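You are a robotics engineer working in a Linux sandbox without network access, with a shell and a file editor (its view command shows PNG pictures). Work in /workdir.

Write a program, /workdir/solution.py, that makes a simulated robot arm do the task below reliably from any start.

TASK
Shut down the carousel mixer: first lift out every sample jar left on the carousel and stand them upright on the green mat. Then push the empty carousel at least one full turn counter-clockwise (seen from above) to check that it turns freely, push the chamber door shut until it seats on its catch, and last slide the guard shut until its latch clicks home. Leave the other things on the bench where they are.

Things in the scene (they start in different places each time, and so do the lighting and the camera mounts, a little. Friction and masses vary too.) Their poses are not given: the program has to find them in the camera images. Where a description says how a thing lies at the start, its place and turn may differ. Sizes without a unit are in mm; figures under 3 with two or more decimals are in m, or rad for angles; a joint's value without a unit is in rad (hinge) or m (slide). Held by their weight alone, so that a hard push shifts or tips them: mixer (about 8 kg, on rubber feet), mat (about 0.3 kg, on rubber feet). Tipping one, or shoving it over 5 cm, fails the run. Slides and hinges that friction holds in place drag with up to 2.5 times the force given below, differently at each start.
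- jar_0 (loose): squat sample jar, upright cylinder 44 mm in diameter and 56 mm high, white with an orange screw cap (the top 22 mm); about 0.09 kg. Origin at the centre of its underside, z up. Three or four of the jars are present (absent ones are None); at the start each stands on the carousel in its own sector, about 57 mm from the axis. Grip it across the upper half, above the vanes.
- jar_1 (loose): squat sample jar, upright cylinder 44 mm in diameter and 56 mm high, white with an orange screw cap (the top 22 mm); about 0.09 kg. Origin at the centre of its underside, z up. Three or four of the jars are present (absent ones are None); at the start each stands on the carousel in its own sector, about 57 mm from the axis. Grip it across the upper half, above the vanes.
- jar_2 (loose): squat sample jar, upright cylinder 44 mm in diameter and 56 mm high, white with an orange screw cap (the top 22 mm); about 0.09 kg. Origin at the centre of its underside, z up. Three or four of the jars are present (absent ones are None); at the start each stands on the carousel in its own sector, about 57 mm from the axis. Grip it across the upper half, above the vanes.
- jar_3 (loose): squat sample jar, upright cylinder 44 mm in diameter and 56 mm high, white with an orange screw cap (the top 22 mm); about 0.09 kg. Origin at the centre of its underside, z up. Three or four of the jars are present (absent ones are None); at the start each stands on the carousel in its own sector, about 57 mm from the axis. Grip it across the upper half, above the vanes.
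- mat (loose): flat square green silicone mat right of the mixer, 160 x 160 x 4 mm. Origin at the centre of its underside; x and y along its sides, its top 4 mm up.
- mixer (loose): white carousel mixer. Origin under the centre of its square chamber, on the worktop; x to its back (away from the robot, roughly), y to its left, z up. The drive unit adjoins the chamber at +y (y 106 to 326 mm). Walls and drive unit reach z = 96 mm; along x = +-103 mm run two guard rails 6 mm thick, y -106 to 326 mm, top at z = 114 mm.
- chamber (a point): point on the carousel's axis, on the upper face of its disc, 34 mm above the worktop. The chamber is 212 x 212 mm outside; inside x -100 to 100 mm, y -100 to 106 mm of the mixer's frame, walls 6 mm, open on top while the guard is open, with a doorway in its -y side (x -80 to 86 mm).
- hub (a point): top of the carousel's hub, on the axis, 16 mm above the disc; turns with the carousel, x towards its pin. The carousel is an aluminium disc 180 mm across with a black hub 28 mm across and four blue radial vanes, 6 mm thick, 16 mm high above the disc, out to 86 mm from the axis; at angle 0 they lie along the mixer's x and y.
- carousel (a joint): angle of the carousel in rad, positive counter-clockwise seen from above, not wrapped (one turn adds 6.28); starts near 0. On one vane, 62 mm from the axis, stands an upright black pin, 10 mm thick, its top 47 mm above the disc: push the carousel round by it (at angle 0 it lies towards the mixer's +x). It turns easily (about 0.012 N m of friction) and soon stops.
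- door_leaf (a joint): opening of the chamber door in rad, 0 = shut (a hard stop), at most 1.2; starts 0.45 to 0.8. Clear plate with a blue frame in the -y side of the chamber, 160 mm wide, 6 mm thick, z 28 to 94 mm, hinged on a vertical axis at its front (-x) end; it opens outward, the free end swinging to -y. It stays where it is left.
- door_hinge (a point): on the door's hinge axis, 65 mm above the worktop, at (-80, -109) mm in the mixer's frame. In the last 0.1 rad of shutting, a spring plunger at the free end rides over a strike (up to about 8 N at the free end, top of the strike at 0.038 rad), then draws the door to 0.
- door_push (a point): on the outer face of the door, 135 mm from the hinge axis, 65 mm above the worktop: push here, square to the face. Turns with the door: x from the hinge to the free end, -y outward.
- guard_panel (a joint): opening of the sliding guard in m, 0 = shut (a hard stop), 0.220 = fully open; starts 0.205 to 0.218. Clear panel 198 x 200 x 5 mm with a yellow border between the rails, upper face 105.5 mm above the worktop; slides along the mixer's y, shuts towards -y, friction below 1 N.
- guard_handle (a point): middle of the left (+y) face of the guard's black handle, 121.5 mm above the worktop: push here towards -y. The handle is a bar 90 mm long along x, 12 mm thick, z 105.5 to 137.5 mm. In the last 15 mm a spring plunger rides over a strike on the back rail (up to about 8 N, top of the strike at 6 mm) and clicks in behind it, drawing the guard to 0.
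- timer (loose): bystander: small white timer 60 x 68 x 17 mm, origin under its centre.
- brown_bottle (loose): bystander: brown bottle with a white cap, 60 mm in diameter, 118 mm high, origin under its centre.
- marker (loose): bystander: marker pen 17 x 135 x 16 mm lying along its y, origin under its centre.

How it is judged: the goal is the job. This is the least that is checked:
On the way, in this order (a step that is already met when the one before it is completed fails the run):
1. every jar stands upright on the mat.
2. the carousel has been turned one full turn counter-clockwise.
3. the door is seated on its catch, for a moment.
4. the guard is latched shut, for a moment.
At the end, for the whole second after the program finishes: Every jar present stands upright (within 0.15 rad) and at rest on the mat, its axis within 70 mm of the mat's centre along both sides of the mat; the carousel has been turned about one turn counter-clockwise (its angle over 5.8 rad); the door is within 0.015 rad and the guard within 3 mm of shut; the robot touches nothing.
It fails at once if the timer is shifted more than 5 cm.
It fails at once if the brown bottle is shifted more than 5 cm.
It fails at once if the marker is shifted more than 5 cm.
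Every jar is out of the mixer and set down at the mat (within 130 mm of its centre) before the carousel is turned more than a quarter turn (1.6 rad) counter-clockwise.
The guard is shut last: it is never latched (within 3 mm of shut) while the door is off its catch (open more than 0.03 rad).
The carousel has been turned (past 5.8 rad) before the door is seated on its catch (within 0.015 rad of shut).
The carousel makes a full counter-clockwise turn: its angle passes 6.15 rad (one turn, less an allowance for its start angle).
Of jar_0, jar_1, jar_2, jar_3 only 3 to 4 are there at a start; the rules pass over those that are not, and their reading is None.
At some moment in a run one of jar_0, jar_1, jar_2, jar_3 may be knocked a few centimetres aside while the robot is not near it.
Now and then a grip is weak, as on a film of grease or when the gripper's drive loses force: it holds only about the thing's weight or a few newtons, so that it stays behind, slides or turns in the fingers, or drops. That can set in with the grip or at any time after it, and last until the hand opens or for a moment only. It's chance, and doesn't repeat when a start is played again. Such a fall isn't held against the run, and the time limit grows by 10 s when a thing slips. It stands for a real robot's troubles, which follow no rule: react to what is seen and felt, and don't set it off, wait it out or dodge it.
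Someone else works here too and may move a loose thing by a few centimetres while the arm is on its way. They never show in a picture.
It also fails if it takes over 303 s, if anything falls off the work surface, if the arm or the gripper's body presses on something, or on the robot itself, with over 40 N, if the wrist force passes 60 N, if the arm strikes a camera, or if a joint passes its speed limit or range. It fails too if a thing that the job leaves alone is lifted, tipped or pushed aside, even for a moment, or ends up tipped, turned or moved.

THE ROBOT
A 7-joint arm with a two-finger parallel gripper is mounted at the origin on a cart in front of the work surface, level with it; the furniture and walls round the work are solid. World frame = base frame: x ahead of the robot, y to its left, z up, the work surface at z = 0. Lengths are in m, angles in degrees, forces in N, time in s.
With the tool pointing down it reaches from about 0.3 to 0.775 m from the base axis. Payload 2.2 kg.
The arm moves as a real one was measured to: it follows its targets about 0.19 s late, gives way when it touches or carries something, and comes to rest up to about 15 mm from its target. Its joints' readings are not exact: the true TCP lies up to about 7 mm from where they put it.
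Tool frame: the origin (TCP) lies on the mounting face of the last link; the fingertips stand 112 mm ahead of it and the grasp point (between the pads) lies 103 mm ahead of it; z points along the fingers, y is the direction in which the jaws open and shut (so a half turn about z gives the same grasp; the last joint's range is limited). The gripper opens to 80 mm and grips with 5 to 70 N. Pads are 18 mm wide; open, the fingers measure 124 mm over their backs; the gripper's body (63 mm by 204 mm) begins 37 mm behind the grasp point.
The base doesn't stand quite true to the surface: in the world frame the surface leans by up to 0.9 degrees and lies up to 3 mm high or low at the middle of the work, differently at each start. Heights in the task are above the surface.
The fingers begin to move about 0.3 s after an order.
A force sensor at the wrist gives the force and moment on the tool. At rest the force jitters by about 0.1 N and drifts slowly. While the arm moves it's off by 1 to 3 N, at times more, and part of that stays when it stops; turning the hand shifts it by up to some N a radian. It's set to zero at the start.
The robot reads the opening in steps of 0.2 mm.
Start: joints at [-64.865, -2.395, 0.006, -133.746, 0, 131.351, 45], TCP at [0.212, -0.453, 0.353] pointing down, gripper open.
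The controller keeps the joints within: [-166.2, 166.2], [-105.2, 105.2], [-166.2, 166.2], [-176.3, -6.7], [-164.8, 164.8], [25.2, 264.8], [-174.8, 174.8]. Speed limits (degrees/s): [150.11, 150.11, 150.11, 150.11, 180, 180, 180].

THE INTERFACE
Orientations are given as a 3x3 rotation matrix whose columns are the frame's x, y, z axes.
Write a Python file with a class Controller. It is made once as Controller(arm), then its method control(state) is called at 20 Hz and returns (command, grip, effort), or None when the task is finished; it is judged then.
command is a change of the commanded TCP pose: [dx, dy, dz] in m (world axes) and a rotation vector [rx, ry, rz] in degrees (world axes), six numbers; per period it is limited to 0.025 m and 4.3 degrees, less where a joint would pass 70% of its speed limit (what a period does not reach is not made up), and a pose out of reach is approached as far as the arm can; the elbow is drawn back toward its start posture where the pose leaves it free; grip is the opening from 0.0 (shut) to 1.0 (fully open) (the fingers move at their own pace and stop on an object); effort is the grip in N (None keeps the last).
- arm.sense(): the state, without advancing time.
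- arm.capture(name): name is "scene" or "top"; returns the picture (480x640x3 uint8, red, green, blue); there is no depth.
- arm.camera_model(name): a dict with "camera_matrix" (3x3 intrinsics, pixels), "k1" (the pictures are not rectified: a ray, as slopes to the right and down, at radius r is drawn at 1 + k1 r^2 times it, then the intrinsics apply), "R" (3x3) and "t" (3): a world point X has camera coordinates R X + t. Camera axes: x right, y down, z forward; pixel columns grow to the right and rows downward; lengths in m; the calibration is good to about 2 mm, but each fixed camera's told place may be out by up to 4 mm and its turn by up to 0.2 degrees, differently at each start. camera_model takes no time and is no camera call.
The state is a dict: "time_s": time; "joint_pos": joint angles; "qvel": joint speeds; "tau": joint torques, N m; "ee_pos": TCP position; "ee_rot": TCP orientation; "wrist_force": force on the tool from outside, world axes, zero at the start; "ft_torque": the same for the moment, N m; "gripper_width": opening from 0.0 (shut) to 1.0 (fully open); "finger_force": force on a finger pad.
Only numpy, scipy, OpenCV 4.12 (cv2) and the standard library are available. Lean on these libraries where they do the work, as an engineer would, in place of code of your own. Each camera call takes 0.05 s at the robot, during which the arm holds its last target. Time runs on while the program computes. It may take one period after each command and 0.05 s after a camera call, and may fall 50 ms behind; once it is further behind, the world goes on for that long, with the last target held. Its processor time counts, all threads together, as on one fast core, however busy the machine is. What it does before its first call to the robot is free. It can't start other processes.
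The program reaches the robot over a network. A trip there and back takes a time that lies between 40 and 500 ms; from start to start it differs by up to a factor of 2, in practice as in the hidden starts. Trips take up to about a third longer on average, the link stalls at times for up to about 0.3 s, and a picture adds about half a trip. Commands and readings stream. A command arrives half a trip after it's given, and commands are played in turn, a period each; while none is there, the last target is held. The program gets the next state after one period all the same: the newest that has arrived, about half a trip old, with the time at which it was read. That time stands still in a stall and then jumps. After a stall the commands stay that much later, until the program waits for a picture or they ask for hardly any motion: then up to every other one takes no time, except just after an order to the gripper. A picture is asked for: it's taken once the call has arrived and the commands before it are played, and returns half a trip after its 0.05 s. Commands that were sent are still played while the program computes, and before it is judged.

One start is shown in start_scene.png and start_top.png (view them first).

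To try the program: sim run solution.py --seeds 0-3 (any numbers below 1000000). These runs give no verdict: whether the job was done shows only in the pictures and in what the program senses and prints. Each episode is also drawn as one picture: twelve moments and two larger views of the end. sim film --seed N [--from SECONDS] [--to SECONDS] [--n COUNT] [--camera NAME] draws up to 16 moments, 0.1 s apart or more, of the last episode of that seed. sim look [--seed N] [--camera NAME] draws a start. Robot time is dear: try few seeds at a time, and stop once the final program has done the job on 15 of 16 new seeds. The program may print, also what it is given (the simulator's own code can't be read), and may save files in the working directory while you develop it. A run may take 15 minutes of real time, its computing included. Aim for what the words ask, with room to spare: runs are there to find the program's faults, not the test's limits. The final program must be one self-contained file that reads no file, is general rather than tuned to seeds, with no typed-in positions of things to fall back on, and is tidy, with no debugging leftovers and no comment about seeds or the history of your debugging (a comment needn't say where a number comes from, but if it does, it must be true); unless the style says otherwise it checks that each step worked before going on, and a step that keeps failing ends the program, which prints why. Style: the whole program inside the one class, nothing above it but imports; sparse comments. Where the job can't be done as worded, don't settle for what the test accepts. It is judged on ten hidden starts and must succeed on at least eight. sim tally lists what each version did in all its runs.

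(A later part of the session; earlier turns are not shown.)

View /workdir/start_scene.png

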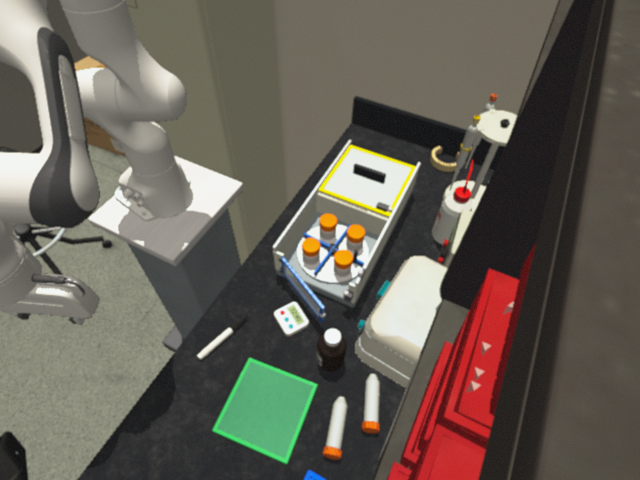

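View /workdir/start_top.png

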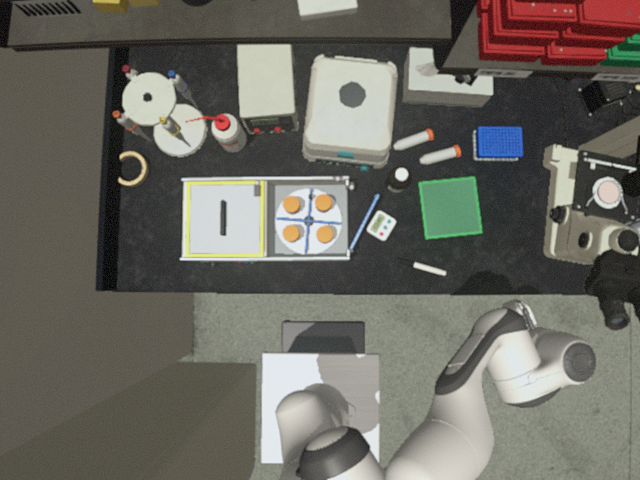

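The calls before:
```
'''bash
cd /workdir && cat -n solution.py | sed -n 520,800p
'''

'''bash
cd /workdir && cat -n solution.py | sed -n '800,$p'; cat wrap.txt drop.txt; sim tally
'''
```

```text
   520	            error = np.r_[self.point + share * (point - self.point) - here, cv2.Rodrigues(turn)[0].ravel()]
   521	            joints = joints + jacobian.T @ np.linalg.solve(jacobian @ jacobian.T + 1e-4 * np.eye(6), error)
   522	            path.append(joints)
   523	        return np.array(path[1:])
   524	
   525	    def strain(self, point, angles):
   526	        """A cost for leaning poses that take a joint towards the end of its range."""
   527	        if angles[1] == 0.0:
   528	            return 0.0
   529	        joints = self.joint_path(self.to_arm(point), angles, np.linspace(0, 1, 16))[-1]
   530	        used = np.abs(2 * (joints - self.RANGES[0]) / (self.RANGES[1] - self.RANGES[0]) - 1).max()
   531	        return np.interp(used, [0.7, 0.88, 0.95], [0.0, 0.004, 0.05])
   532	
   533	    @staticmethod
   534	    def wrist_angle(yaw, point):
   535	        """The last joint's angle with the hand pointing down."""
   536	        return np.arctan2(point[1], point[0]) - yaw - np.pi / 4
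   537	
   538	    @staticmethod
   539	    def yaw_for_wrist(wrist, point):
   540	        return np.arctan2(point[1], point[0]) - wrist - np.pi / 4
   541	
   542	    def upright(self, yaw, point=None):
   543	        """Hand down with its jaw axis along yaw, by the nearer half turn that the wrist allows."""
   544	        point = self.mixer if point is None else point
   545	        options = [yaw + k * np.pi for k in range(-3, 4) if abs(self.wrist_angle(yaw + k * np.pi, point)) < 2.2]
   546	        return np.array([min(options, key=lambda option: abs(option - self.angles[0])), 0.0, 0.0])
   547	
   548	    def to_arm(self, point):
   549	        point = np.asarray(point, float)
   550	        return point + self.offset + self.UP * (self.slope @ point[:2])
   551	
   552	    def place_in(self, frame, points):
   553	        return np.asarray(points) @ self.rot(frame[2]).T + [frame[0], frame[1], 0.0]
   554	
   555	    def relative_to(self, frame, points):
   556	        return (np.asarray(points) - [frame[0], frame[1], 0.0]) @ self.rot(frame[2])
   557	
   558	    def on_mixer(self, points):
   559	        return self.place_in(self.mixer, points)
   560	
   561	    def in_chamber(self, point):
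   562	        return np.abs(self.relative_to(self.mixer, point)[:2]).max() < 0.103
   563	
   564	    def on_mat(self, jar):
   565	        return jar.upright and np.abs(self.relative_to(self.mat, jar.cap)[:2]).max() < 0.059
   566	
   567	    def support(self, point):
   568	        if self.in_chamber(point):
   569	            return self.DISC_Z if np.linalg.norm((point - self.mixer)[:2]) < 0.093 else self.FLOOR_Z
   570	        return self.MAT_Z if np.abs(self.relative_to(self.mat, point)[:2]).max() < 0.08 else 0.0
   571	
   572	    def obstacles(self, jars, near, door=True):
   573	        """Rounded boxes standing on the worktop: x, y, yaw, half sizes, corner radius, top."""
   574	        pin = self.rot(self.carousel) @ [self.PIN_R, 0, 0]
   575	        leaf = self.HINGE + self.rot(-self.door) @ [0.083, 0, 0]
   576	        parts = [(-0.115, 0.110, 0, 0.015, 0.216, 0, self.RAIL_Z),           # rails, thickened outward
   577	                 (0.115, 0.110, 0, 0.015, 0.216, 0, self.RAIL_Z),
   578	                 (0, 0.216, 0, 0.100, 0.110, 0, 0.096),                      # drive unit
   579	                 (0, self.guard, 0, 0.100, 0.100, 0, self.PANEL_Z),
   580	                 (0, self.guard, 0, 0.045, 0.006, 0, 0.1375),                # handle
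   581	                 (0.079, self.guard - 0.083, 0, 0.020, 0.008, 0, 0.117),     # guard's plunger
   582	                 (0.103, -0.078, 0, 0, 0, 0.008, 0.118),                     # its strike
   583	                 (-0.090, -0.106, 0, 0.012, 0.006, 0, 0.096),                # door posts
   584	                 (0.093, -0.110, 0, 0.010, 0.010, 0, 0.096),
   585	                 (0, 0, self.carousel, 0.086, 0.003, 0, self.VANE_Z),
   586	                 (0, 0, self.carousel, 0.003, 0.086, 0, self.VANE_Z),
   587	                 (0, 0, 0, 0.106, 0.106, 0, self.DISC_Z),
   588	                 (pin[0], pin[1], 0, 0, 0, 0.005, self.PIN_Z)]
   589	        if door:
   590	            parts.append((leaf[0], leaf[1], -self.door, 0.083, 0.003, 0, self.DOOR_Z))
   591	        boxes = [(*self.on_mixer([x, y, 0])[:2], self.mixer[2] + yaw, *rest) for x, y, yaw, *rest in parts]
   592	        boxes.append((*self.bottle[:2], 0, 0, 0, 0.033, self.BOTTLE_Z + 0.002))
   593	        for jar in jars:
   594	            middle = jar.cap - jar.axis * (self.JAR_H - self.CAP_H) / 2
   595	            shape = (0, 0, self.JAR_R) if jar.upright else (0.030, self.JAR_R, 0)
   596	            boxes.append((*middle[:2], np.arctan2(jar.axis[1], jar.axis[0]), *shape,
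   597	                          jar.cap[2] + (self.CAP_H / 2 if jar.upright else self.JAR_R)))
   598	        return [box for box in boxes + self.clutter if np.hypot(*(box[:2] - near[:2])) < 0.3 + max(box[3:6])]
   599	
   600	    def hand_points(self, opening):
   601	        """Outline of fingers, body and wrist in the tool frame, from the grasp point."""
   602	        taper = ((self.TIP, 0.012), (0.001, 0.014), (-0.008, 0.017), (-0.016, 0.0195), (-0.025, 0.022))
   603	        fingers = [(x, side * (opening / 2 + y), z) for side in (-1, 1) for x in (-0.010, 0.0, 0.010)
   604	                   for z, y in taper + ((self.TIP, 0.0),)]
   605	        body = [(x, y, -0.037) for x in (-0.0315, 0, 0.0315) for y in np.linspace(-0.102, 0.102, 21)]
   606	        body += [(x, y, -0.095) for x in (-0.0315, 0.0315) for y in np.linspace(-0.102, 0.102, 7)]
   607	        wrist = [(r * np.cos(a), r * np.sin(a), z) for r, z in ((0.05, -0.13), (0.09, -0.20), (0.09, -0.28))
   608	                 for a in np.arange(8) * np.pi / 4]
   609	        return np.array(fingers + body + wrist)
   610	
   611	    def distance(self, points, boxes):
   612	        """Least distance of each set of points from the boxes; heights are known better, so count more."""
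   613	        x, y, z = np.moveaxis(points.astype(np.float32), -1, 0)
   614	        least = np.full(x.shape[:-1], 0.05)
   615	        for bx, by, yaw, half_x, half_y, radius, top in np.array(boxes, np.float32):
   616	            cos, sin = np.cos(yaw), np.sin(yaw)
   617	            u = np.abs((x - bx) * cos + (y - by) * sin) - half_x
   618	            v = np.abs((y - by) * cos - (x - bx) * sin) - half_y
   619	            flat = np.hypot(np.maximum(u, 0), np.maximum(v, 0)) + np.minimum(np.maximum(u, v), 0) - radius
   620	            least = np.minimum(least, np.maximum(flat - 0.004, 2 * (z - top)).min(-1))
   621	        return least
   622	
   623	    def clearance(self, points, angles, opening, boxes):
   624	        outline = self.hand_points(opening) @ self.orientation(angles).T
   625	        return self.distance(np.asarray(points)[:, None] + outline, boxes)
   626	
   627	    def plan_grasp(self, jar):
   628	        boxes = self.obstacles([other for other in self.jars if other is not jar], jar.cap)
   629	        if jar.axis[2] < 0.9:
   630	            return self.best(self.fallen_grasps(jar, boxes))
   631	        grasp = self.best(self.plain_grasps(jar, boxes))
   632	        return grasp if grasp.room > 0.002 else self.best(self.cramped_grasps(jar, boxes))
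   633	
   634	    @staticmethod
   635	    def best(options):
   636	        return max(options, key=lambda option: option.merit)
   637	
   638	    def rate_grasp(self, points, angles, boxes, cost, width=2 * JAR_R, stands=True, righting=0.0, cramped=False):
   639	        """The best of the grasp points: roomy, deep, and unlike a grasp that has failed."""
   640	        opening = min(width + (0.015 if cramped else 0.026), self.SPAN)
   641	        room = self.clearance(points, angles, opening, boxes)
   642	        worth = [-0.05, -0.002, 0.002, 0.002] if cramped else [-0.05, -0.002, 0.010, 0.012]
   643	        shallowness = points[:, 2] - points[:, 2].min()
   644	        merit = np.interp(room, [-0.05, -0.002, 0.010, 0.05], worth) - 0.3 * shallowness - cost
   645	        for failed in self.failed_grasps:
   646	            if abs(self.wrap(failed.angles[0] - angles[0], np.pi)) < 0.1:
   647	                merit -= 0.003 * (np.linalg.norm((points - failed.point)[:, :2], axis=1) < 0.005)
   648	        k = np.argmax(merit)
   649	        return SimpleNamespace(point=points[k], angles=angles, width=width, opening=opening, room=room[k],
   650	                               merit=merit[k], stands=stands, righting=righting, cramped=cramped)
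   651	
   652	    def plain_grasps(self, jar, boxes):
   653	        points = jar.cap + np.outer([-0.005, -0.001, 0.002, 0.004, 0.006, 0.008], self.UP)
   654	        for yaw in np.arange(24) * np.pi / 24:
   655	            angles = self.upright(yaw, jar.cap)
   656	            tilt_across_jaws = abs(self.rot(yaw)[:, 1] @ jar.axis)
   657	            cost = 0.0004 * abs(angles[0] - self.angles[0]) + 0.02 * tilt_across_jaws
   658	            yield self.rate_grasp(points, angles, boxes, cost)
   659	
   660	    def cramped_grasps(self, jar, boxes):
   661	        """By a wall: one finger close to the jar, and if need be a pinch off the jar's diameter."""
   662	        for aside in (0.0, 0.006, 0.011, 0.015, 0.019, 0.022):
   663	            width = 2 * np.sqrt(self.JAR_R ** 2 - max(aside - self.PAD, 0.0) ** 2)
   664	            shifts = np.array([(along, side * aside, z) for along in (-0.003, 0.003) for side in (-1, 1)
   665	                               for z in (0.006, 0.009, 0.012)])
   666	            cost = 0.006 + 0.15 * aside + 0.25 * max(aside - 0.012, 0.0)
   667	            for yaw in np.arange(24) * np.pi / 24:
   668	                yield self.rate_grasp(jar.cap + shifts @ self.rot(yaw).T, self.upright(yaw, jar.cap), boxes, cost,
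   669	                                      width, cramped=True)
   670	
   671	    def fallen_grasps(self, jar, boxes):
   672	        """Lean towards the cap, so that leaning back stands the jar up; or just carry it somewhere roomier."""
   673	        tilt, heading = np.arccos(jar.axis[2]), np.arctan2(jar.axis[1], jar.axis[0])
   674	        middle = jar.cap - jar.axis * (self.JAR_H - self.CAP_H) / 2
   675	        points = middle + 0.005 * jar.axis + np.outer([0.002, 0.006, 0.010, 0.014], self.UP)
   676	        across = self.upright(heading + np.pi / 2, jar.cap)
   677	        sign = np.cos(across[0] - heading - np.pi / 2)
   678	        for lean in (tilt / 2, max(tilt - 0.88, 0.0)):
   679	            angles = across + [0, sign * lean, 0]
   680	            yield self.rate_grasp(points, angles, boxes, self.strain(middle, angles), righting=sign * tilt)
   681	        frame = self.rot(heading).T
   682	        sides = np.array([(x, y, z) for x in (-0.016, -0.008, 0.0, 0.008, 0.016) for y in (-0.003, 0.003)
   683	                          for z in (0.004, 0.009, 0.014)])
   684	        ends = np.array([(x, y, z) for x in (-0.003, 0.003) for y in (-0.012, 0.0, 0.012)
   685	                         for z in (0.010, 0.015, 0.020, 0.024)])
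   686	        for cramped in (False, True):
   687	            cost = 0.008 + 0.1 * np.abs(sides[:, 0])
   688	            yield self.rate_grasp(middle + sides @ frame, across, boxes, cost, stands=False, cramped=cramped)
   689	            if tilt > 1.2:
   690	                cost = 0.008 + 0.1 * np.abs(ends[:, 1])
   691	                yield self.rate_grasp(middle + ends @ frame, self.upright(heading, jar.cap), boxes, cost,
   692	                                      self.JAR_H, stands=False, cramped=cramped)
   693	
   694	    def plan_release(self, jar, grasp, others):
   695	        """A spot on the mat, near the middle of a quarter of it, with room for jar and hand."""
   696	        boxes = self.obstacles(others, self.mat)
   697	        grid = np.array([(x, y, 0.0) for x in np.arange(-4, 5) * 0.012 for y in np.arange(-4, 5) * 0.012])
   698	        detour = np.linalg.norm(np.abs(grid[:, :2]) - 0.036, axis=1)
   699	        if grasp.stands:
   700	            radius, height, centre = self.JAR_R, self.JAR_H - self.CAP_H / 2, jar.cap
   701	        else:
   702	            radius, height, centre = 0.038, self.JAR_R, jar.cap - jar.axis * (self.JAR_H - self.CAP_H) / 2
   703	        hold = (grasp.point - centre) @ self.orientation(grasp.angles) * [1, 0, 1]
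   704	        spots = self.place_in(self.mat, grid) + (self.MAT_Z + height) * self.UP
   705	        jar_room = self.distance(spots[:, None], [(*box[:5], box[5] + radius, 1.0) for box in boxes])
   706	        opening, options = max(grasp.width, 2 * self.JAR_R) + 0.022, []
   707	        for yaw in self.mat[2] + np.arange(-24, 12) * np.pi / 12:
   708	            if abs(self.wrist_angle(yaw, self.mat)) > 2.35:
   709	                continue
   710	            angles = np.array([yaw, grasp.angles[1] - grasp.righting, 0.0])
   711	            points = spots + self.orientation(angles) @ hold
   712	            room = np.minimum(self.clearance(points, angles, opening, boxes), jar_room)
   713	            merit = np.minimum(room, 0.016) + 0.03 * room - 0.2 * detour - 0.001 * abs(yaw - self.angles[0])
   714	            merit -= self.strain(spots.mean(0), angles)
   715	            if not grasp.stands:
   716	                heading = np.arctan2(jar.axis[1], jar.axis[0]) + yaw - grasp.angles[0]
   717	                regrasp = (heading + np.pi / 2, np.pi / 4, 0.0)
   718	                merit += np.minimum(self.clearance(spots + 0.002 * self.UP, regrasp, self.OPEN, boxes), 0.012)
   719	            k = np.argmax(np.where(room > -0.003, merit, -1.0))
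   720	            if room[k] > -0.003:
   721	                options.append(SimpleNamespace(point=points[k], angles=angles, opening=opening,
   722	                                               merit=merit[k], room=room[k]))
   723	        if not options:
   724	            raise self.Failure("there is no free spot on the mat")
   725	        return self.best(options)
   726	
   727	    # ---- vision ----
   728	
   729	    def look(self, name):
   730	        picture = cv2.GaussianBlur(self.arm.capture(name).astype(np.float32), (0, 0), 0.7)
   731	        pixels = picture[::3, ::3].reshape(-1, 3)
   732	        pale = pixels[(pixels.min(1) > 0.8 * np.quantile(pixels.min(1), 0.95)) & (pixels.max(1) < 250)]
   733	        picture *= np.median(pale.mean(1, keepdims=True) / pale, axis=0)
   734	        red, green, blue = cv2.split(picture)
   735	        bright = np.maximum(np.maximum(red, green), blue)
   736	        scale = bright + 30
   737	        warm = (np.minimum(red, 1.6 * green) - blue) / scale
   738	        orange = np.clip((warm - 0.14) / 0.14, 0, 1) * np.clip((bright - 60) / 20, 0, 1)
   739	        return SimpleNamespace(camera=self.cameras[name], warm=warm, orange=orange, bright=bright / 255,
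   740	                               fine=cv2.resize(orange, None, fx=3, fy=3), blue=(blue - red) / scale,
   741	                               green=(green - np.maximum(red, blue)) / scale,
   742	                               white=np.minimum(np.minimum(red, green), blue) / 255)
   743	
   744	    @staticmethod
   745	    def project(camera, points):
   746	        local = np.asarray(points) @ camera["R"].T + camera["t"]
   747	        slopes = local[..., :2] / local[..., 2:]
   748	        slopes = slopes * (1 + camera["k1"] * (slopes ** 2).sum(-1, keepdims=True))
   749	        matrix = camera["camera_matrix"]
   750	        return slopes * np.diag(matrix)[:2] + matrix[:2, 2]
   751	
   752	    @staticmethod
   753	    def slide(camera, point, height):
   754	        """The point at another height on the same line of sight."""
   755	        eye = -camera["R"].T @ camera["t"]
   756	        return eye + (point - eye) * (height - eye[2]) / (point[2] - eye[2])
   757	
   758	    def sample(self, view, layer, points):
   759	        pixels = self.project(view.camera, points)
   760	        return map_coordinates(getattr(view, layer), [pixels[..., 1], pixels[..., 0]], order=1, mode="nearest")
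   761	
   762	    def plan_view(self, view, layer, height, cell):
   763	        """The layer resampled on a level grid (rows along x), and the grid's points."""
   764	        x, y = np.meshgrid(np.arange(*self.BENCH[:2], cell), np.arange(*self.BENCH[2:], cell), indexing="ij")
   765	        points = np.dstack([x, y, np.full_like(x, height)])
   766	        pixels = self.project(view.camera, points).astype(np.float32)
   767	        return cv2.remap(getattr(view, layer), pixels, None, cv2.INTER_LINEAR), points
   768	
   769	    @staticmethod
   770	    def disc(radius):
   771	        reach = np.arange(-int(radius), int(radius) + 1)
   772	        return (np.hypot(*np.meshgrid(reach, reach)) <= radius).astype(np.float32)
   773	
   774	    def disc_mean(self, image, radius):
   775	        return cv2.filter2D(image, -1, self.disc(radius) / self.disc(radius).sum())
   776	
   777	    @staticmethod
   778	    def maximise(score, start, steps):
   779	        simplex = np.vstack([np.zeros(len(steps)), np.eye(len(steps))])
   780	        result = minimize(lambda u: -score(start + u * steps), simplex[0], method="Nelder-Mead",
   781	                          options={"initial_simplex": simplex, "xatol": 0.03, "fatol": np.inf, "maxfev": 400})
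   782	        return start + result.x * steps, -result.fun
   783	
   784	    def first_survey(self):
   785	        top, scene = self.look("top"), self.look("scene")
   786	        self.find_mixer(top)
   787	        self.mat = self.find_mat(top)
   788	        if self.mat is None:
   789	            raise self.Failure("the mat is not in sight")
   790	        chamber = self.outline(top, self.on_mixer([[x, y, 0.08] for x in (-0.1, 0.1) for y in (-0.1, 0.1)]))
   791	        self.scenery = cv2.dilate(np.uint8((top.orange > 0.3) & ~chamber), np.uint8(self.disc(4))) > 0
   792	        self.scenery &= ~self.outline(top, self.on_mixer([[x, y, 0.1] for x in (-0.11, 0.11) for y in (-0.11, 0.33)]))
   793	        caps = [self.track_cap(top, self.slide(top.camera, spot, 0.079), 0.0)[0]
   794	                for spot in self.cap_spots(top) if self.in_chamber(spot)]
   795	        self.jar_count = len(caps)
   796	        if self.jar_count not in (3, 4):
   797	            raise self.Failure(f"{self.jar_count} jars are seen on the carousel, not three or four")
   798	        self.align_scene(scene, caps)
   799	        self.find_clutter(top)
   800	        if not self.survey(top, scene):
```

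```text
   800	        if not self.survey(top, scene):
   801	            raise self.Failure("the two cameras disagree about the jars")
   802	
   803	    def survey_patiently(self):
   804	        for _ in range(3):
   805	            if self.survey(self.look("top"), self.look("scene")):
   806	                return
   807	            yield from self.move(self.point + [-0.03, -0.09, 0.04], self.angles, 0.2)
   808	            yield from self.wait(0.5)
   809	        raise self.Failure("a jar or the mat is no longer in sight")
   810	
   811	    def survey(self, top, scene):
   812	        if self.covered:
   813	            self.find_guard(top)
   814	        else:
   815	            self.find_mixer(top)
   816	        self.find_door(top)
   817	        self.find_bottle(top, scene)
   818	        mat = self.find_mat(top)
   819	        if mat is None:
   820	            return False
   821	        self.mat = mat
   822	        jars = [self.fit_jar(top, scene, spot) for spot in self.cap_spots(top)[:6]]
   823	        jars.sort(key=lambda jar: -sum(self.cap_match(view, jar.cap, jar.axis)[0] for view in (top, scene)))
   824	        self.jars = [jar for jar in jars if jar.fill > 0.6 and 0.0 < jar.cap[2] < 0.17][:self.jar_count]
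   825	        return len(self.jars) == self.jar_count
   826	
   827	    def guard_border(self):
   828	        corners = 0.0945 * np.array([[-1, -1, 0], [1, -1, 0], [1, 1, 0], [-1, 1, 0]]) + self.PANEL_Z * self.UP
   829	        return np.linspace(corners, np.roll(corners, 1, 0), 20, axis=1).reshape(-1, 3)
   830	
   831	    def find_mixer(self, top):
   832	        """Fit the guard's border, the vanes and the rails, and tell the vanes apart by the pin."""
   833	        border = self.guard_border()
   834	        vanes = np.vstack([np.outer(np.linspace(-0.08, 0.08, 24), axis) for axis in np.eye(3)[:2]])
   835	        vanes[:, 2] = self.VANE_Z
   836	        rails = np.vstack([np.linspace([x, -0.06, self.RAIL_Z], [x, 0.32, self.RAIL_Z], 40) for x in (-0.103, 0.103)])
   837	
   838	        warm, points = self.plan_view(top, "warm", self.PANEL_Z, 0.004)
   839	        padded, matches = cv2.copyMakeBorder(warm, 35, 35, 35, 35, cv2.BORDER_CONSTANT), []
   840	        for yaw in np.arange(-0.4, 0.41, 0.04):
   841	            template = np.zeros((71, 71), np.float32)
   842	            outline = np.int32(np.round(35 + (border @ self.rot(yaw).T)[:, 1::-1] / 0.004))
   843	            cv2.polylines(template, [outline], True, 1.0, 2)
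   844	            _, value, _, (column, row) = cv2.minMaxLoc(cv2.matchTemplate(padded, template, cv2.TM_CCOEFF))
   845	            matches.append((value / template.sum(), *points[row, column, :2], yaw))
   846	        strength, *panel = max(matches)
   847	        if strength < 0.08:
   848	            raise self.Failure("the mixer is not in sight")
   849	
   850	        slides, turns = np.arange(-0.006, 0.23, 0.003), np.radians(np.arange(-45, 45, 3))
   851	        crosses = np.array([vanes @ self.rot(turn).T for turn in turns])
   852	        crosses = crosses[None] - slides[:, None, None, None] * [0, 1, 0]
   853	        fits = self.sample(top, "blue", self.place_in(panel, crosses)).mean(-1)
   854	        i, j = np.unravel_index(fits.argmax(), fits.shape)
   855	
   856	        def score(p):
   857	            return (self.sample(top, "warm", self.place_in(p, border + [0, p[3], 0])).mean()
   858	                    + self.sample(top, "blue", self.place_in(p, vanes @ self.rot(p[4]).T)).mean()
   859	                    + 0.5 * self.sample(top, "white", self.place_in(p, rails)).mean())
   860	
   861	        fit = np.r_[self.place_in(panel, [0, -slides[i], 0])[:2], panel[2], slides[i], turns[j]]
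   862	        for size in (1.0, 0.5):
   863	            fit, _ = self.maximise(score, fit, size * np.array([0.003, 0.003, 0.015, 0.003, 0.05]))
   864	        self.mixer, self.guard = fit[:3], fit[3]
   865	
   866	        quarters = fit[4] + np.arange(4) * np.pi / 2
   867	        pin = np.linspace([self.PIN_R, 0, 0.065], [self.PIN_R, 0, self.PIN_Z], 4)
   868	        light = [self.sample(top, "bright", self.on_mixer(pin @ self.rot(a).T)).mean() for a in quarters]
   869	        self.carousel += self.wrap(quarters[np.argmin(light)] - self.carousel)
   870	
   871	    def find_guard(self, top):
   872	        openings = np.arange(-0.02, 0.23, 0.0005)
   873	        borders = self.guard_border() + openings[:, None, None] * [0, 1, 0]
   874	        self.guard = openings[self.sample(top, "warm", self.on_mixer(borders)).mean(-1).argmax()]
   875	
   876	    def find_door(self, top):
   877	        """The outer edge of the blue frame's top gives the angle; the inner one is blurred by its side."""
   878	        openings = np.arange(-0.1, 1.3, 0.002)
   879	        edge = np.linspace([0.08, -0.005, self.DOOR_Z], [0.145, -0.005, self.DOOR_Z], 30)
   880	        edges = np.array([edge @ self.rot(-opening).T for opening in openings]) + self.HINGE
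   881	        edges = self.on_mixer(edges)
   882	        blue = (self.sample(top, "blue", edges) * self.sample(top, "bright", edges)).mean(-1)
   883	        self.door = openings[blue > (blue.max() + np.median(blue)) / 2].max()
   884	
   885	    def find_mat(self, view):
   886	        green, points = self.plan_view(view, "green", self.MAT_Z, 0.002)
   887	        mask = cv2.morphologyEx(np.uint8(green > 0.10), cv2.MORPH_OPEN, np.ones((3, 3), np.uint8))
   888	        count, labels, stats, _ = cv2.connectedComponentsWithStats(cv2.dilate(mask, np.ones((5, 5), np.uint8)))
   889	        if count < 2:
   890	            return None
   891	        cells = points[(labels == 1 + stats[1:, cv2.CC_STAT_AREA].argmax()) & (mask > 0)]
   892	        centre, size, angle = cv2.minAreaRect(np.float32(1000 * cells[:, :2]))
   893	        if np.abs(np.array(size) - 160).max() > 14:
   894	            return None
   895	        return np.array([centre[0] / 1000, centre[1] / 1000, self.wrap(np.radians(angle), np.pi / 2)])
   896	
   897	    def find_bottle(self, top, scene):
   898	        """A white cap on a dark body, at the same place for both cameras."""
   899	        contrast = []
   900	        for view in (top, scene):
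   901	            white, points = self.plan_view(view, "white", self.BOTTLE_Z, 0.003)
   902	            contrast.append(1.4 * self.disc_mean(white, 4.5) - 1.8 * self.disc_mean(white, 10))
   903	        both = np.minimum(contrast[0], cv2.dilate(contrast[1], np.ones((5, 5), np.uint8)))
   904	        self.bottle = points.reshape(-1, 3)[both.argmax()]
   905	
   906	    def find_clutter(self, top):
   907	        """Box in whatever else is on the bench; the broader a thing, the taller it is taken to be."""
   908	        bright, points = self.plan_view(top, "bright", 0.02, 0.004)
   909	        local = self.relative_to(self.mixer, points)
   910	        known = (np.abs(local[..., 0]) < 0.135) & (np.abs(local[..., 1] - 0.12) < 0.26)
   911	        known |= np.abs(self.relative_to(self.mat, points)[..., :2]).max(-1) < 0.088
   912	        known |= points[..., 0] < self.BENCH[0] + 0.02
   913	        mask = np.uint8((bright > np.quantile(bright, 0.25) + 0.22) & ~known)
   914	        self.clutter = []
   915	        for radius, height in ((1.5, 0.018), (9.5, 0.07), (14.5, 0.35)):
   916	            count, labels = cv2.connectedComponents(cv2.morphologyEx(mask, cv2.MORPH_OPEN, np.uint8(self.disc(radius))))
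   917	            for label in range(1, count):
   918	                (x, y), (length, width), angle = cv2.minAreaRect(np.float32(points[labels == label][:, :2]))
   919	                half = np.array([length, width]) / 2
   920	                if half.min() < 0.012 and half.max() > 0.03:      # a pen's dark cap does not show
   921	                    half[half.argmax()] += 0.04
   922	                self.clutter.append((x, y, np.radians(angle), *half, 0.0, height))
   923	
   924	    def align_scene(self, scene, caps):
   925	        """Shift the scene camera so that it agrees with the top one on the caps and the mat."""
   926	        camera = scene.camera
   927	        shifts = [np.array([x, y, 0]) for x in np.arange(-5, 6) * 0.004 for y in np.arange(-5, 6) * 0.004]
   928	        shift = max(shifts, key=lambda s: sum(self.cap_match(scene, cap + s, self.UP)[0] for cap in caps))
   929	        pairs = [(cap, self.track_cap(scene, cap + shift, 0.0)[0]) for cap in caps]
   930	        mat = self.find_mat(scene)
   931	        if mat is not None:
   932	            pairs += [([*self.mat[:2], self.MAT_Z], [*mat[:2], self.MAT_Z])] * 2
   933	        true, seen = np.array(pairs).transpose(1, 0, 2)
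   934	        pixels = self.project(camera, seen)
   935	        shift = least_squares(lambda s: np.r_[(self.project(camera, true + s) - pixels).ravel(), 40 * s], np.zeros(3)).x
   936	        camera["t"] = camera["t"] + camera["R"] @ shift
   937	
   938	    def refresh_mat(self, jars):
   939	        scene = self.look("scene")
   940	        mat = self.find_mat(scene)
   941	        if mat is not None and np.linalg.norm(mat[:2] - self.mat[:2]) > 0.006:
   942	            self.mat = mat
   943	        for jar in jars:
   944	            if jar.upright and not self.in_chamber(jar.cap):
   945	                cap, fill = self.track_cap(scene, jar.cap)
   946	                if fill > 0.85 and np.linalg.norm(cap - jar.cap) > 0.006:
   947	                    jar.cap = cap
   948	
   949	    def outline(self, view, points):
   950	        mask = np.zeros(view.orange.shape, np.uint8)
   951	        cv2.fillConvexPoly(mask, cv2.convexHull(np.int32(np.round(self.project(view.camera, points)))), 1)
   952	        return mask > 0
   953	
   954	    def cap_spots(self, top):
   955	        """Blank the guard and the orange scenery, and list the patches big enough to be a cap."""
   956	        panel = self.on_mixer(self.guard_border() * [1.08, 1.08, 1] + [0, self.guard, 0])
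   957	        top.orange[self.scenery | self.outline(top, panel)] = 0
   958	        top.fine = cv2.resize(top.orange, None, fx=3, fy=3)
   959	        orange, points = self.plan_view(top, "orange", 0.06, 0.003)
   960	        orange[self.relative_to(self.mixer, points)[..., 1] > 0.115] = 0
   961	        cover, spots = self.disc_mean(orange, 7.3), []
   962	        while cover.max() > 0.35:
   963	            spots.append(points.reshape(-1, 3)[cover.argmax()])
   964	            cover[np.linalg.norm(points - spots[-1], axis=-1) < 0.036] = 0
   965	        return spots
   966	
   967	    def cap_match(self, view, cap, axis):
   968	        """Orange minus other pixels inside the cap's visible outline, and the orange share."""
   969	        side = np.array([-axis[1], axis[0], 0.0]) if abs(axis[2]) < 0.999 else np.array([1.0, 0.0, 0.0])
   970	        side /= np.linalg.norm(side)
   971	        around = np.arange(20) * np.pi / 10
   972	        rim = self.JAR_R * (np.outer(np.cos(around), side) + np.outer(np.sin(around), np.cross(axis, side)))
   973	        levels = np.array([self.CAP_H / 2, -self.CAP_H / 2, self.CAP_H / 2 - self.JAR_H])
   974	        rims = 3 * self.project(view.camera, cap + rim + levels[:, None, None] * axis) + 1
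   975	        low = np.clip(np.int32(rims[:2].min((0, 1))) - 1, 0, None)
   976	        high = np.clip(np.int32(rims[:2].max((0, 1))) + 2, 0, None)
   977	        patch = view.fine[low[1]:high[1], low[0]:high[0]]
   978	        if patch.size == 0:
   979	            return 0.0, 0.0
   980	        mask = np.zeros(patch.shape, np.uint8)
   981	        rims = np.int32(16 * (rims - low))
   982	        cv2.fillConvexPoly(mask, cv2.convexHull(rims[:2].reshape(-1, 2)), 1, shift=4)
   983	        if (-view.camera["R"].T @ view.camera["t"] - cap) @ axis < 0:
   984	            cv2.fillConvexPoly(mask, cv2.convexHull(rims[1:].reshape(-1, 2)), 0, shift=4)
   985	        share = cv2.mean(patch, mask)[0]
   986	        return cv2.countNonZero(mask) * (2 * share - 1) / 9, share
   987	
   988	    def track_cap(self, view, cap, reach=0.048):
   989	        """The upright cap that fits best near the given one, and its orange share."""
   990	        def score(xy):
   991	            return self.cap_match(view, np.r_[xy, cap[2]], self.UP)[0]
   992	
   993	        start = cap[:2]
   994	        if reach and self.cap_match(view, cap, self.UP)[1] < 0.85:
   995	            steps = np.arange(-reach, reach + 0.001, 0.008)
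   996	            shifts = [np.array([x, y]) for x in steps for y in steps if np.hypot(x, y) <= reach]
   997	            start = start + max(shifts, key=lambda shift: score(cap[:2] + shift))
   998	        found = np.r_[self.maximise(score, start, np.full(2, 0.003))[0], cap[2]]
   999	        return found, self.cap_match(view, found, self.UP)[1]
  1000	
  1001	    def fit_jar(self, top, scene, spot):
  1002	        """A jar's cap centre and axis: standing if both views allow it, else tilted or lying."""
  1003	        def axis_of(heading, tilt):
  1004	            return np.array([np.cos(heading) * np.sin(tilt), np.sin(heading) * np.sin(tilt), np.cos(tilt)])
  1005	
  1006	        def score(p):
  1007	            axis = axis_of(p[3], p[4])
  1008	            x, y, _ = self.relative_to(self.mixer, p[:3] - axis * (self.JAR_H - self.CAP_H / 2))
  1009	            in_post = min(abs(x) - 0.065, -y - 0.100)
  1010	            in_wall = max(abs(x) - 0.100, y - 0.106, in_post, 0.0) if self.in_chamber(spot) else 0.0
  1011	            return self.cap_match(top, p[:3], axis)[0] + 0.5 * self.cap_match(scene, p[:3], axis)[0] - 3000 * in_wall
  1012	
  1013	        floor = self.support(spot)
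  1014	        cap, fill = self.track_cap(top, self.slide(top.camera, spot, floor + self.JAR_H - self.CAP_H / 2), 0.0)
  1015	        standing = SimpleNamespace(cap=cap, axis=self.UP, upright=True, fill=fill)
  1016	        if fill > 0.88 and self.cap_match(scene, cap, self.UP)[1] > 0.88:
  1017	            return standing
  1018	
  1019	        low = self.slide(top.camera, spot, (self.DISC_Z if self.in_chamber(spot) else floor) + self.JAR_R)
  1020	        lying = []
  1021	        for heading in np.arange(6) * np.pi / 3:
  1022	            p, value = self.maximise(lambda q: score([q[0], q[1], low[2], q[2], np.pi / 2]),
  1023	                                     np.r_[low[:2], heading], np.array([0.004, 0.004, 0.3]))
  1024	            body = [p[0], p[1], low[2] + 0.01] - np.outer([0.022, 0.030, 0.038], axis_of(p[2], np.pi / 2))
  1025	            whiteness = self.sample(top, "white", body).mean()      # tells on which side the body lies
  1026	            lying.append((value + 60 * whiteness, value, [p[0], p[1], low[2], p[2], np.pi / 2]))
  1027	        fits = [(score(np.r_[cap, 0, 0]) * 1.10, None), (1.04 * max(lying)[1], max(lying)[2])]
  1028	        if self.in_chamber(spot) or max(fits[0][0], fits[1][0]) < 150:
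  1029	            starts = [np.array(fits[1][1])] + [np.r_[cap, heading, 0.4] for heading in np.arange(3) * 2.1]
  1030	            for start in starts:
  1031	                p, value = self.maximise(score, start, np.array([0.004, 0.004, 0.008, 0.5, 0.3]))
  1032	                fits.append((value, p))
  1033	        p = max(fits, key=lambda fit: fit[0])[1]
  1034	        if p is None:
  1035	            return standing
  1036	        axis = axis_of(p[3], p[4])
  1037	        return SimpleNamespace(cap=np.array(p[:3]), axis=axis, upright=False,
  1038	                               fill=self.cap_match(top, np.array(p[:3]), axis)[1])


import pickle, os, time
Base = Controller
np.set_printoptions(precision=4, suppress=True, linewidth=200)
class Controller(Base):
    def __init__(s, arm):
        s.T=[]; s.pics=[]; s.ev=[]
        for k in range(12,999):
            s.n='/workdir/logs/%03d'%k
            try: s.f=open(s.n+'.txt','x'); break
            except FileExistsError: pass
        print(s.n)
        cap=arm.capture
        class A:
            def camera_model(_,n): return arm.camera_model(n)
            def capture(_,n):
                im=cap(n); s.pics.append((s.state['time_s'],n,im)); return im
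        Base.__init__(s, A()); s.raw={n:arm.camera_model(n) for n in ('top','scene')}
    def p(s,*a): s.ev.append(' '.join(['%.1f'%s.state['time_s']]+[str(x) for x in a])); s.f.write(s.ev[-1]+'\n'); s.f.flush()
    def control(s, st):
        try: r=Base.control(s, st)
        except Exception:
            import traceback; print(traceback.format_exc()); r=None
        s.T.append(np.r_[st['time_s'],s.point,s.hand,st['wrist_force'],s.width(),st['finger_force'],s.trim,s.angles,np.degrees(Rotation.from_matrix(st['ee_rot']@s.orientation(s.angles).T).as_rotvec()),st['joint_pos'],s.holding,s.to_arm([*s.hand[:2],0])[2]])
        if r is None: s.dump(); print(s.n, s.ev[-1])
        return r
    def dump(s):
        pickle.dump(dict(T=np.array(s.T),pics=s.pics,raw=s.raw,mixer=s.mixer,offset=s.offset,slope=s.slope),open(s.n+'.pkl','wb'))
    def report(s,m):
        s.p('REPORT',m); Base.report(s,m); s.dump()
    def survey(s,*a):
        r=Base.survey(s,*a)
        s.p('SURVEY',r,s.mixer,'g %.4f c %.3f d %.3f'%(s.guard,s.carousel,s.door),'mat',s.mat,'b',s.bottle[:2],' | '.join(('C' if s.in_chamber(j.cap) else 'M')+str(np.round(1e3*s.relative_to(s.mixer if s.in_chamber(j.cap) else s.mat,j.cap)).astype(int))+'%.2f'%j.fill+('' if j.upright else ' AX'+str(j.axis)) for j in s.jars)); return r
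    def touch(s,e,d,m):
        r=yield from Base.touch(s,e,d,m); s.p('touch',d.round(1),(r-e)*1e3); return r
    def calibrate(s):
        yield from Base.calibrate(s); s.p('cal',s.offset+[0,0,s.slope@s.mixer[:2]],s.slope)
    def advance(s,d,*a):
        f=s.force(); r=yield from Base.advance(s,d,*a); s.p('  adv',d.round(1),r,'at',s.relative_to(s.mixer,s.hand-s.to_arm([*s.hand[:2],0])+[*s.hand[:2],0])*1e3,'dF',(s.force()-f).round(1)); return r
    def pick(s,j,g):
        s.p('pick',g.point,np.degrees(g.angles).round(),'room %.4f'%g.room,g.stands,j.axis,'cr',g.cramped,'w %.3f'%g.width,(g.point-j.cap)@s.orientation(g.angles)); yield from Base.pick(s,j,g); s.p('lifted w %.4f f %.1f'%(s.width(),s.state['finger_force']))
    def plan_release(s,*a):
        r=Base.plan_release(s,*a); s.p('place',s.relative_to(s.mat,r.point),np.degrees(r.angles).round(),'room %.4f'%r.room); return r
    def track_cap(s,v,c,reach=0.048):
        r=Base.track_cap(s,v,c,reach)
        if reach: s.p('  track',((r[0]-c)[:2]*1e3).round(1),'%.2f'%r[1])
        return r

Logged = Controller
class Controller(Logged):
    k=0
    def deliver(s,jar,grasp,check_mat):
        s.k+=1
        if s.k in DROPS:
            where,lean,z=DROPS[s.k]
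            p=where(s)
            a=s.angles+[0,lean,0]
            yield from s.travel(p,a,speed=.25)
            yield from s.move(s.to_arm([p[0],p[1],z]),a,.12)
            yield from s.wait(.6)
            s.holding=False; s.opening=.08
            yield from s.wait(1.5)
            raise s.Retry('TEST DROP')
        yield from Logged.deliver(s,jar,grasp,check_mat)
    def turn_carousel(s,g):
        raise s.Failure('TEST END')
        yield
versions 1-5: 21 runs
version 6, devd.py: 1 runs, on seeds 3; peak wrist force 14 N, highest fall 34 mm, largest shift of a thing to be left alone 10 mm
version 7, devd.py: 1 runs, on seeds 3; peak wrist force 60 N, highest fall 30 mm, largest shift of a thing to be left alone 11 mm
version 8, devd.py: 1 runs, on seeds 4; peak wrist force 18 N, highest fall 56 mm, largest shift of a thing to be left alone 0 mm
version 9, devd.py: 1 runs, on seeds 3; peak wrist force 13 N, highest fall 39 mm, largest shift of a thing to be left alone 8 mm
version 10, dev.py: 4 runs, on seeds 5-8; peak wrist force 30 N, highest fall 0 mm, largest shift of a thing to be left alone 0 mm
version 11, devp.py: 1 runs, on seeds 6; peak wrist force 40 N, highest fall 0 mm, largest shift of a thing to be left alone 0 mm
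version 12, devp.py: 1 runs, on seeds 6; peak wrist force 12 N, highest fall 0 mm, largest shift of a thing to be left alone 0 mm
version 13, dev.py: 4 runs, on seeds 9-12; peak wrist force 20 N, highest fall 0 mm, largest shift of a thing to be left alone 0 mm
version 14, devd.py: 1 runs, on seeds 4; peak wrist force 17 N, highest fall 0 mm, largest shift of a thing to be left alone 0 mm
version 15, devd.py: 1 runs, on seeds 4; peak wrist force 18 N, highest fall 25 mm, largest shift of a thing to be left alone 0 mm
version 16, devd.py: 1 runs, on seeds 4; peak wrist force 36 N, highest fall 25 mm, largest shift of a thing to be left alone 0 mm
version 17, devd.py: 1 runs, on seeds 4; peak wrist force 17 N, highest fall 17 mm, largest shift of a thing to be left alone 0 mm
The program as it stands hasn't run.
```

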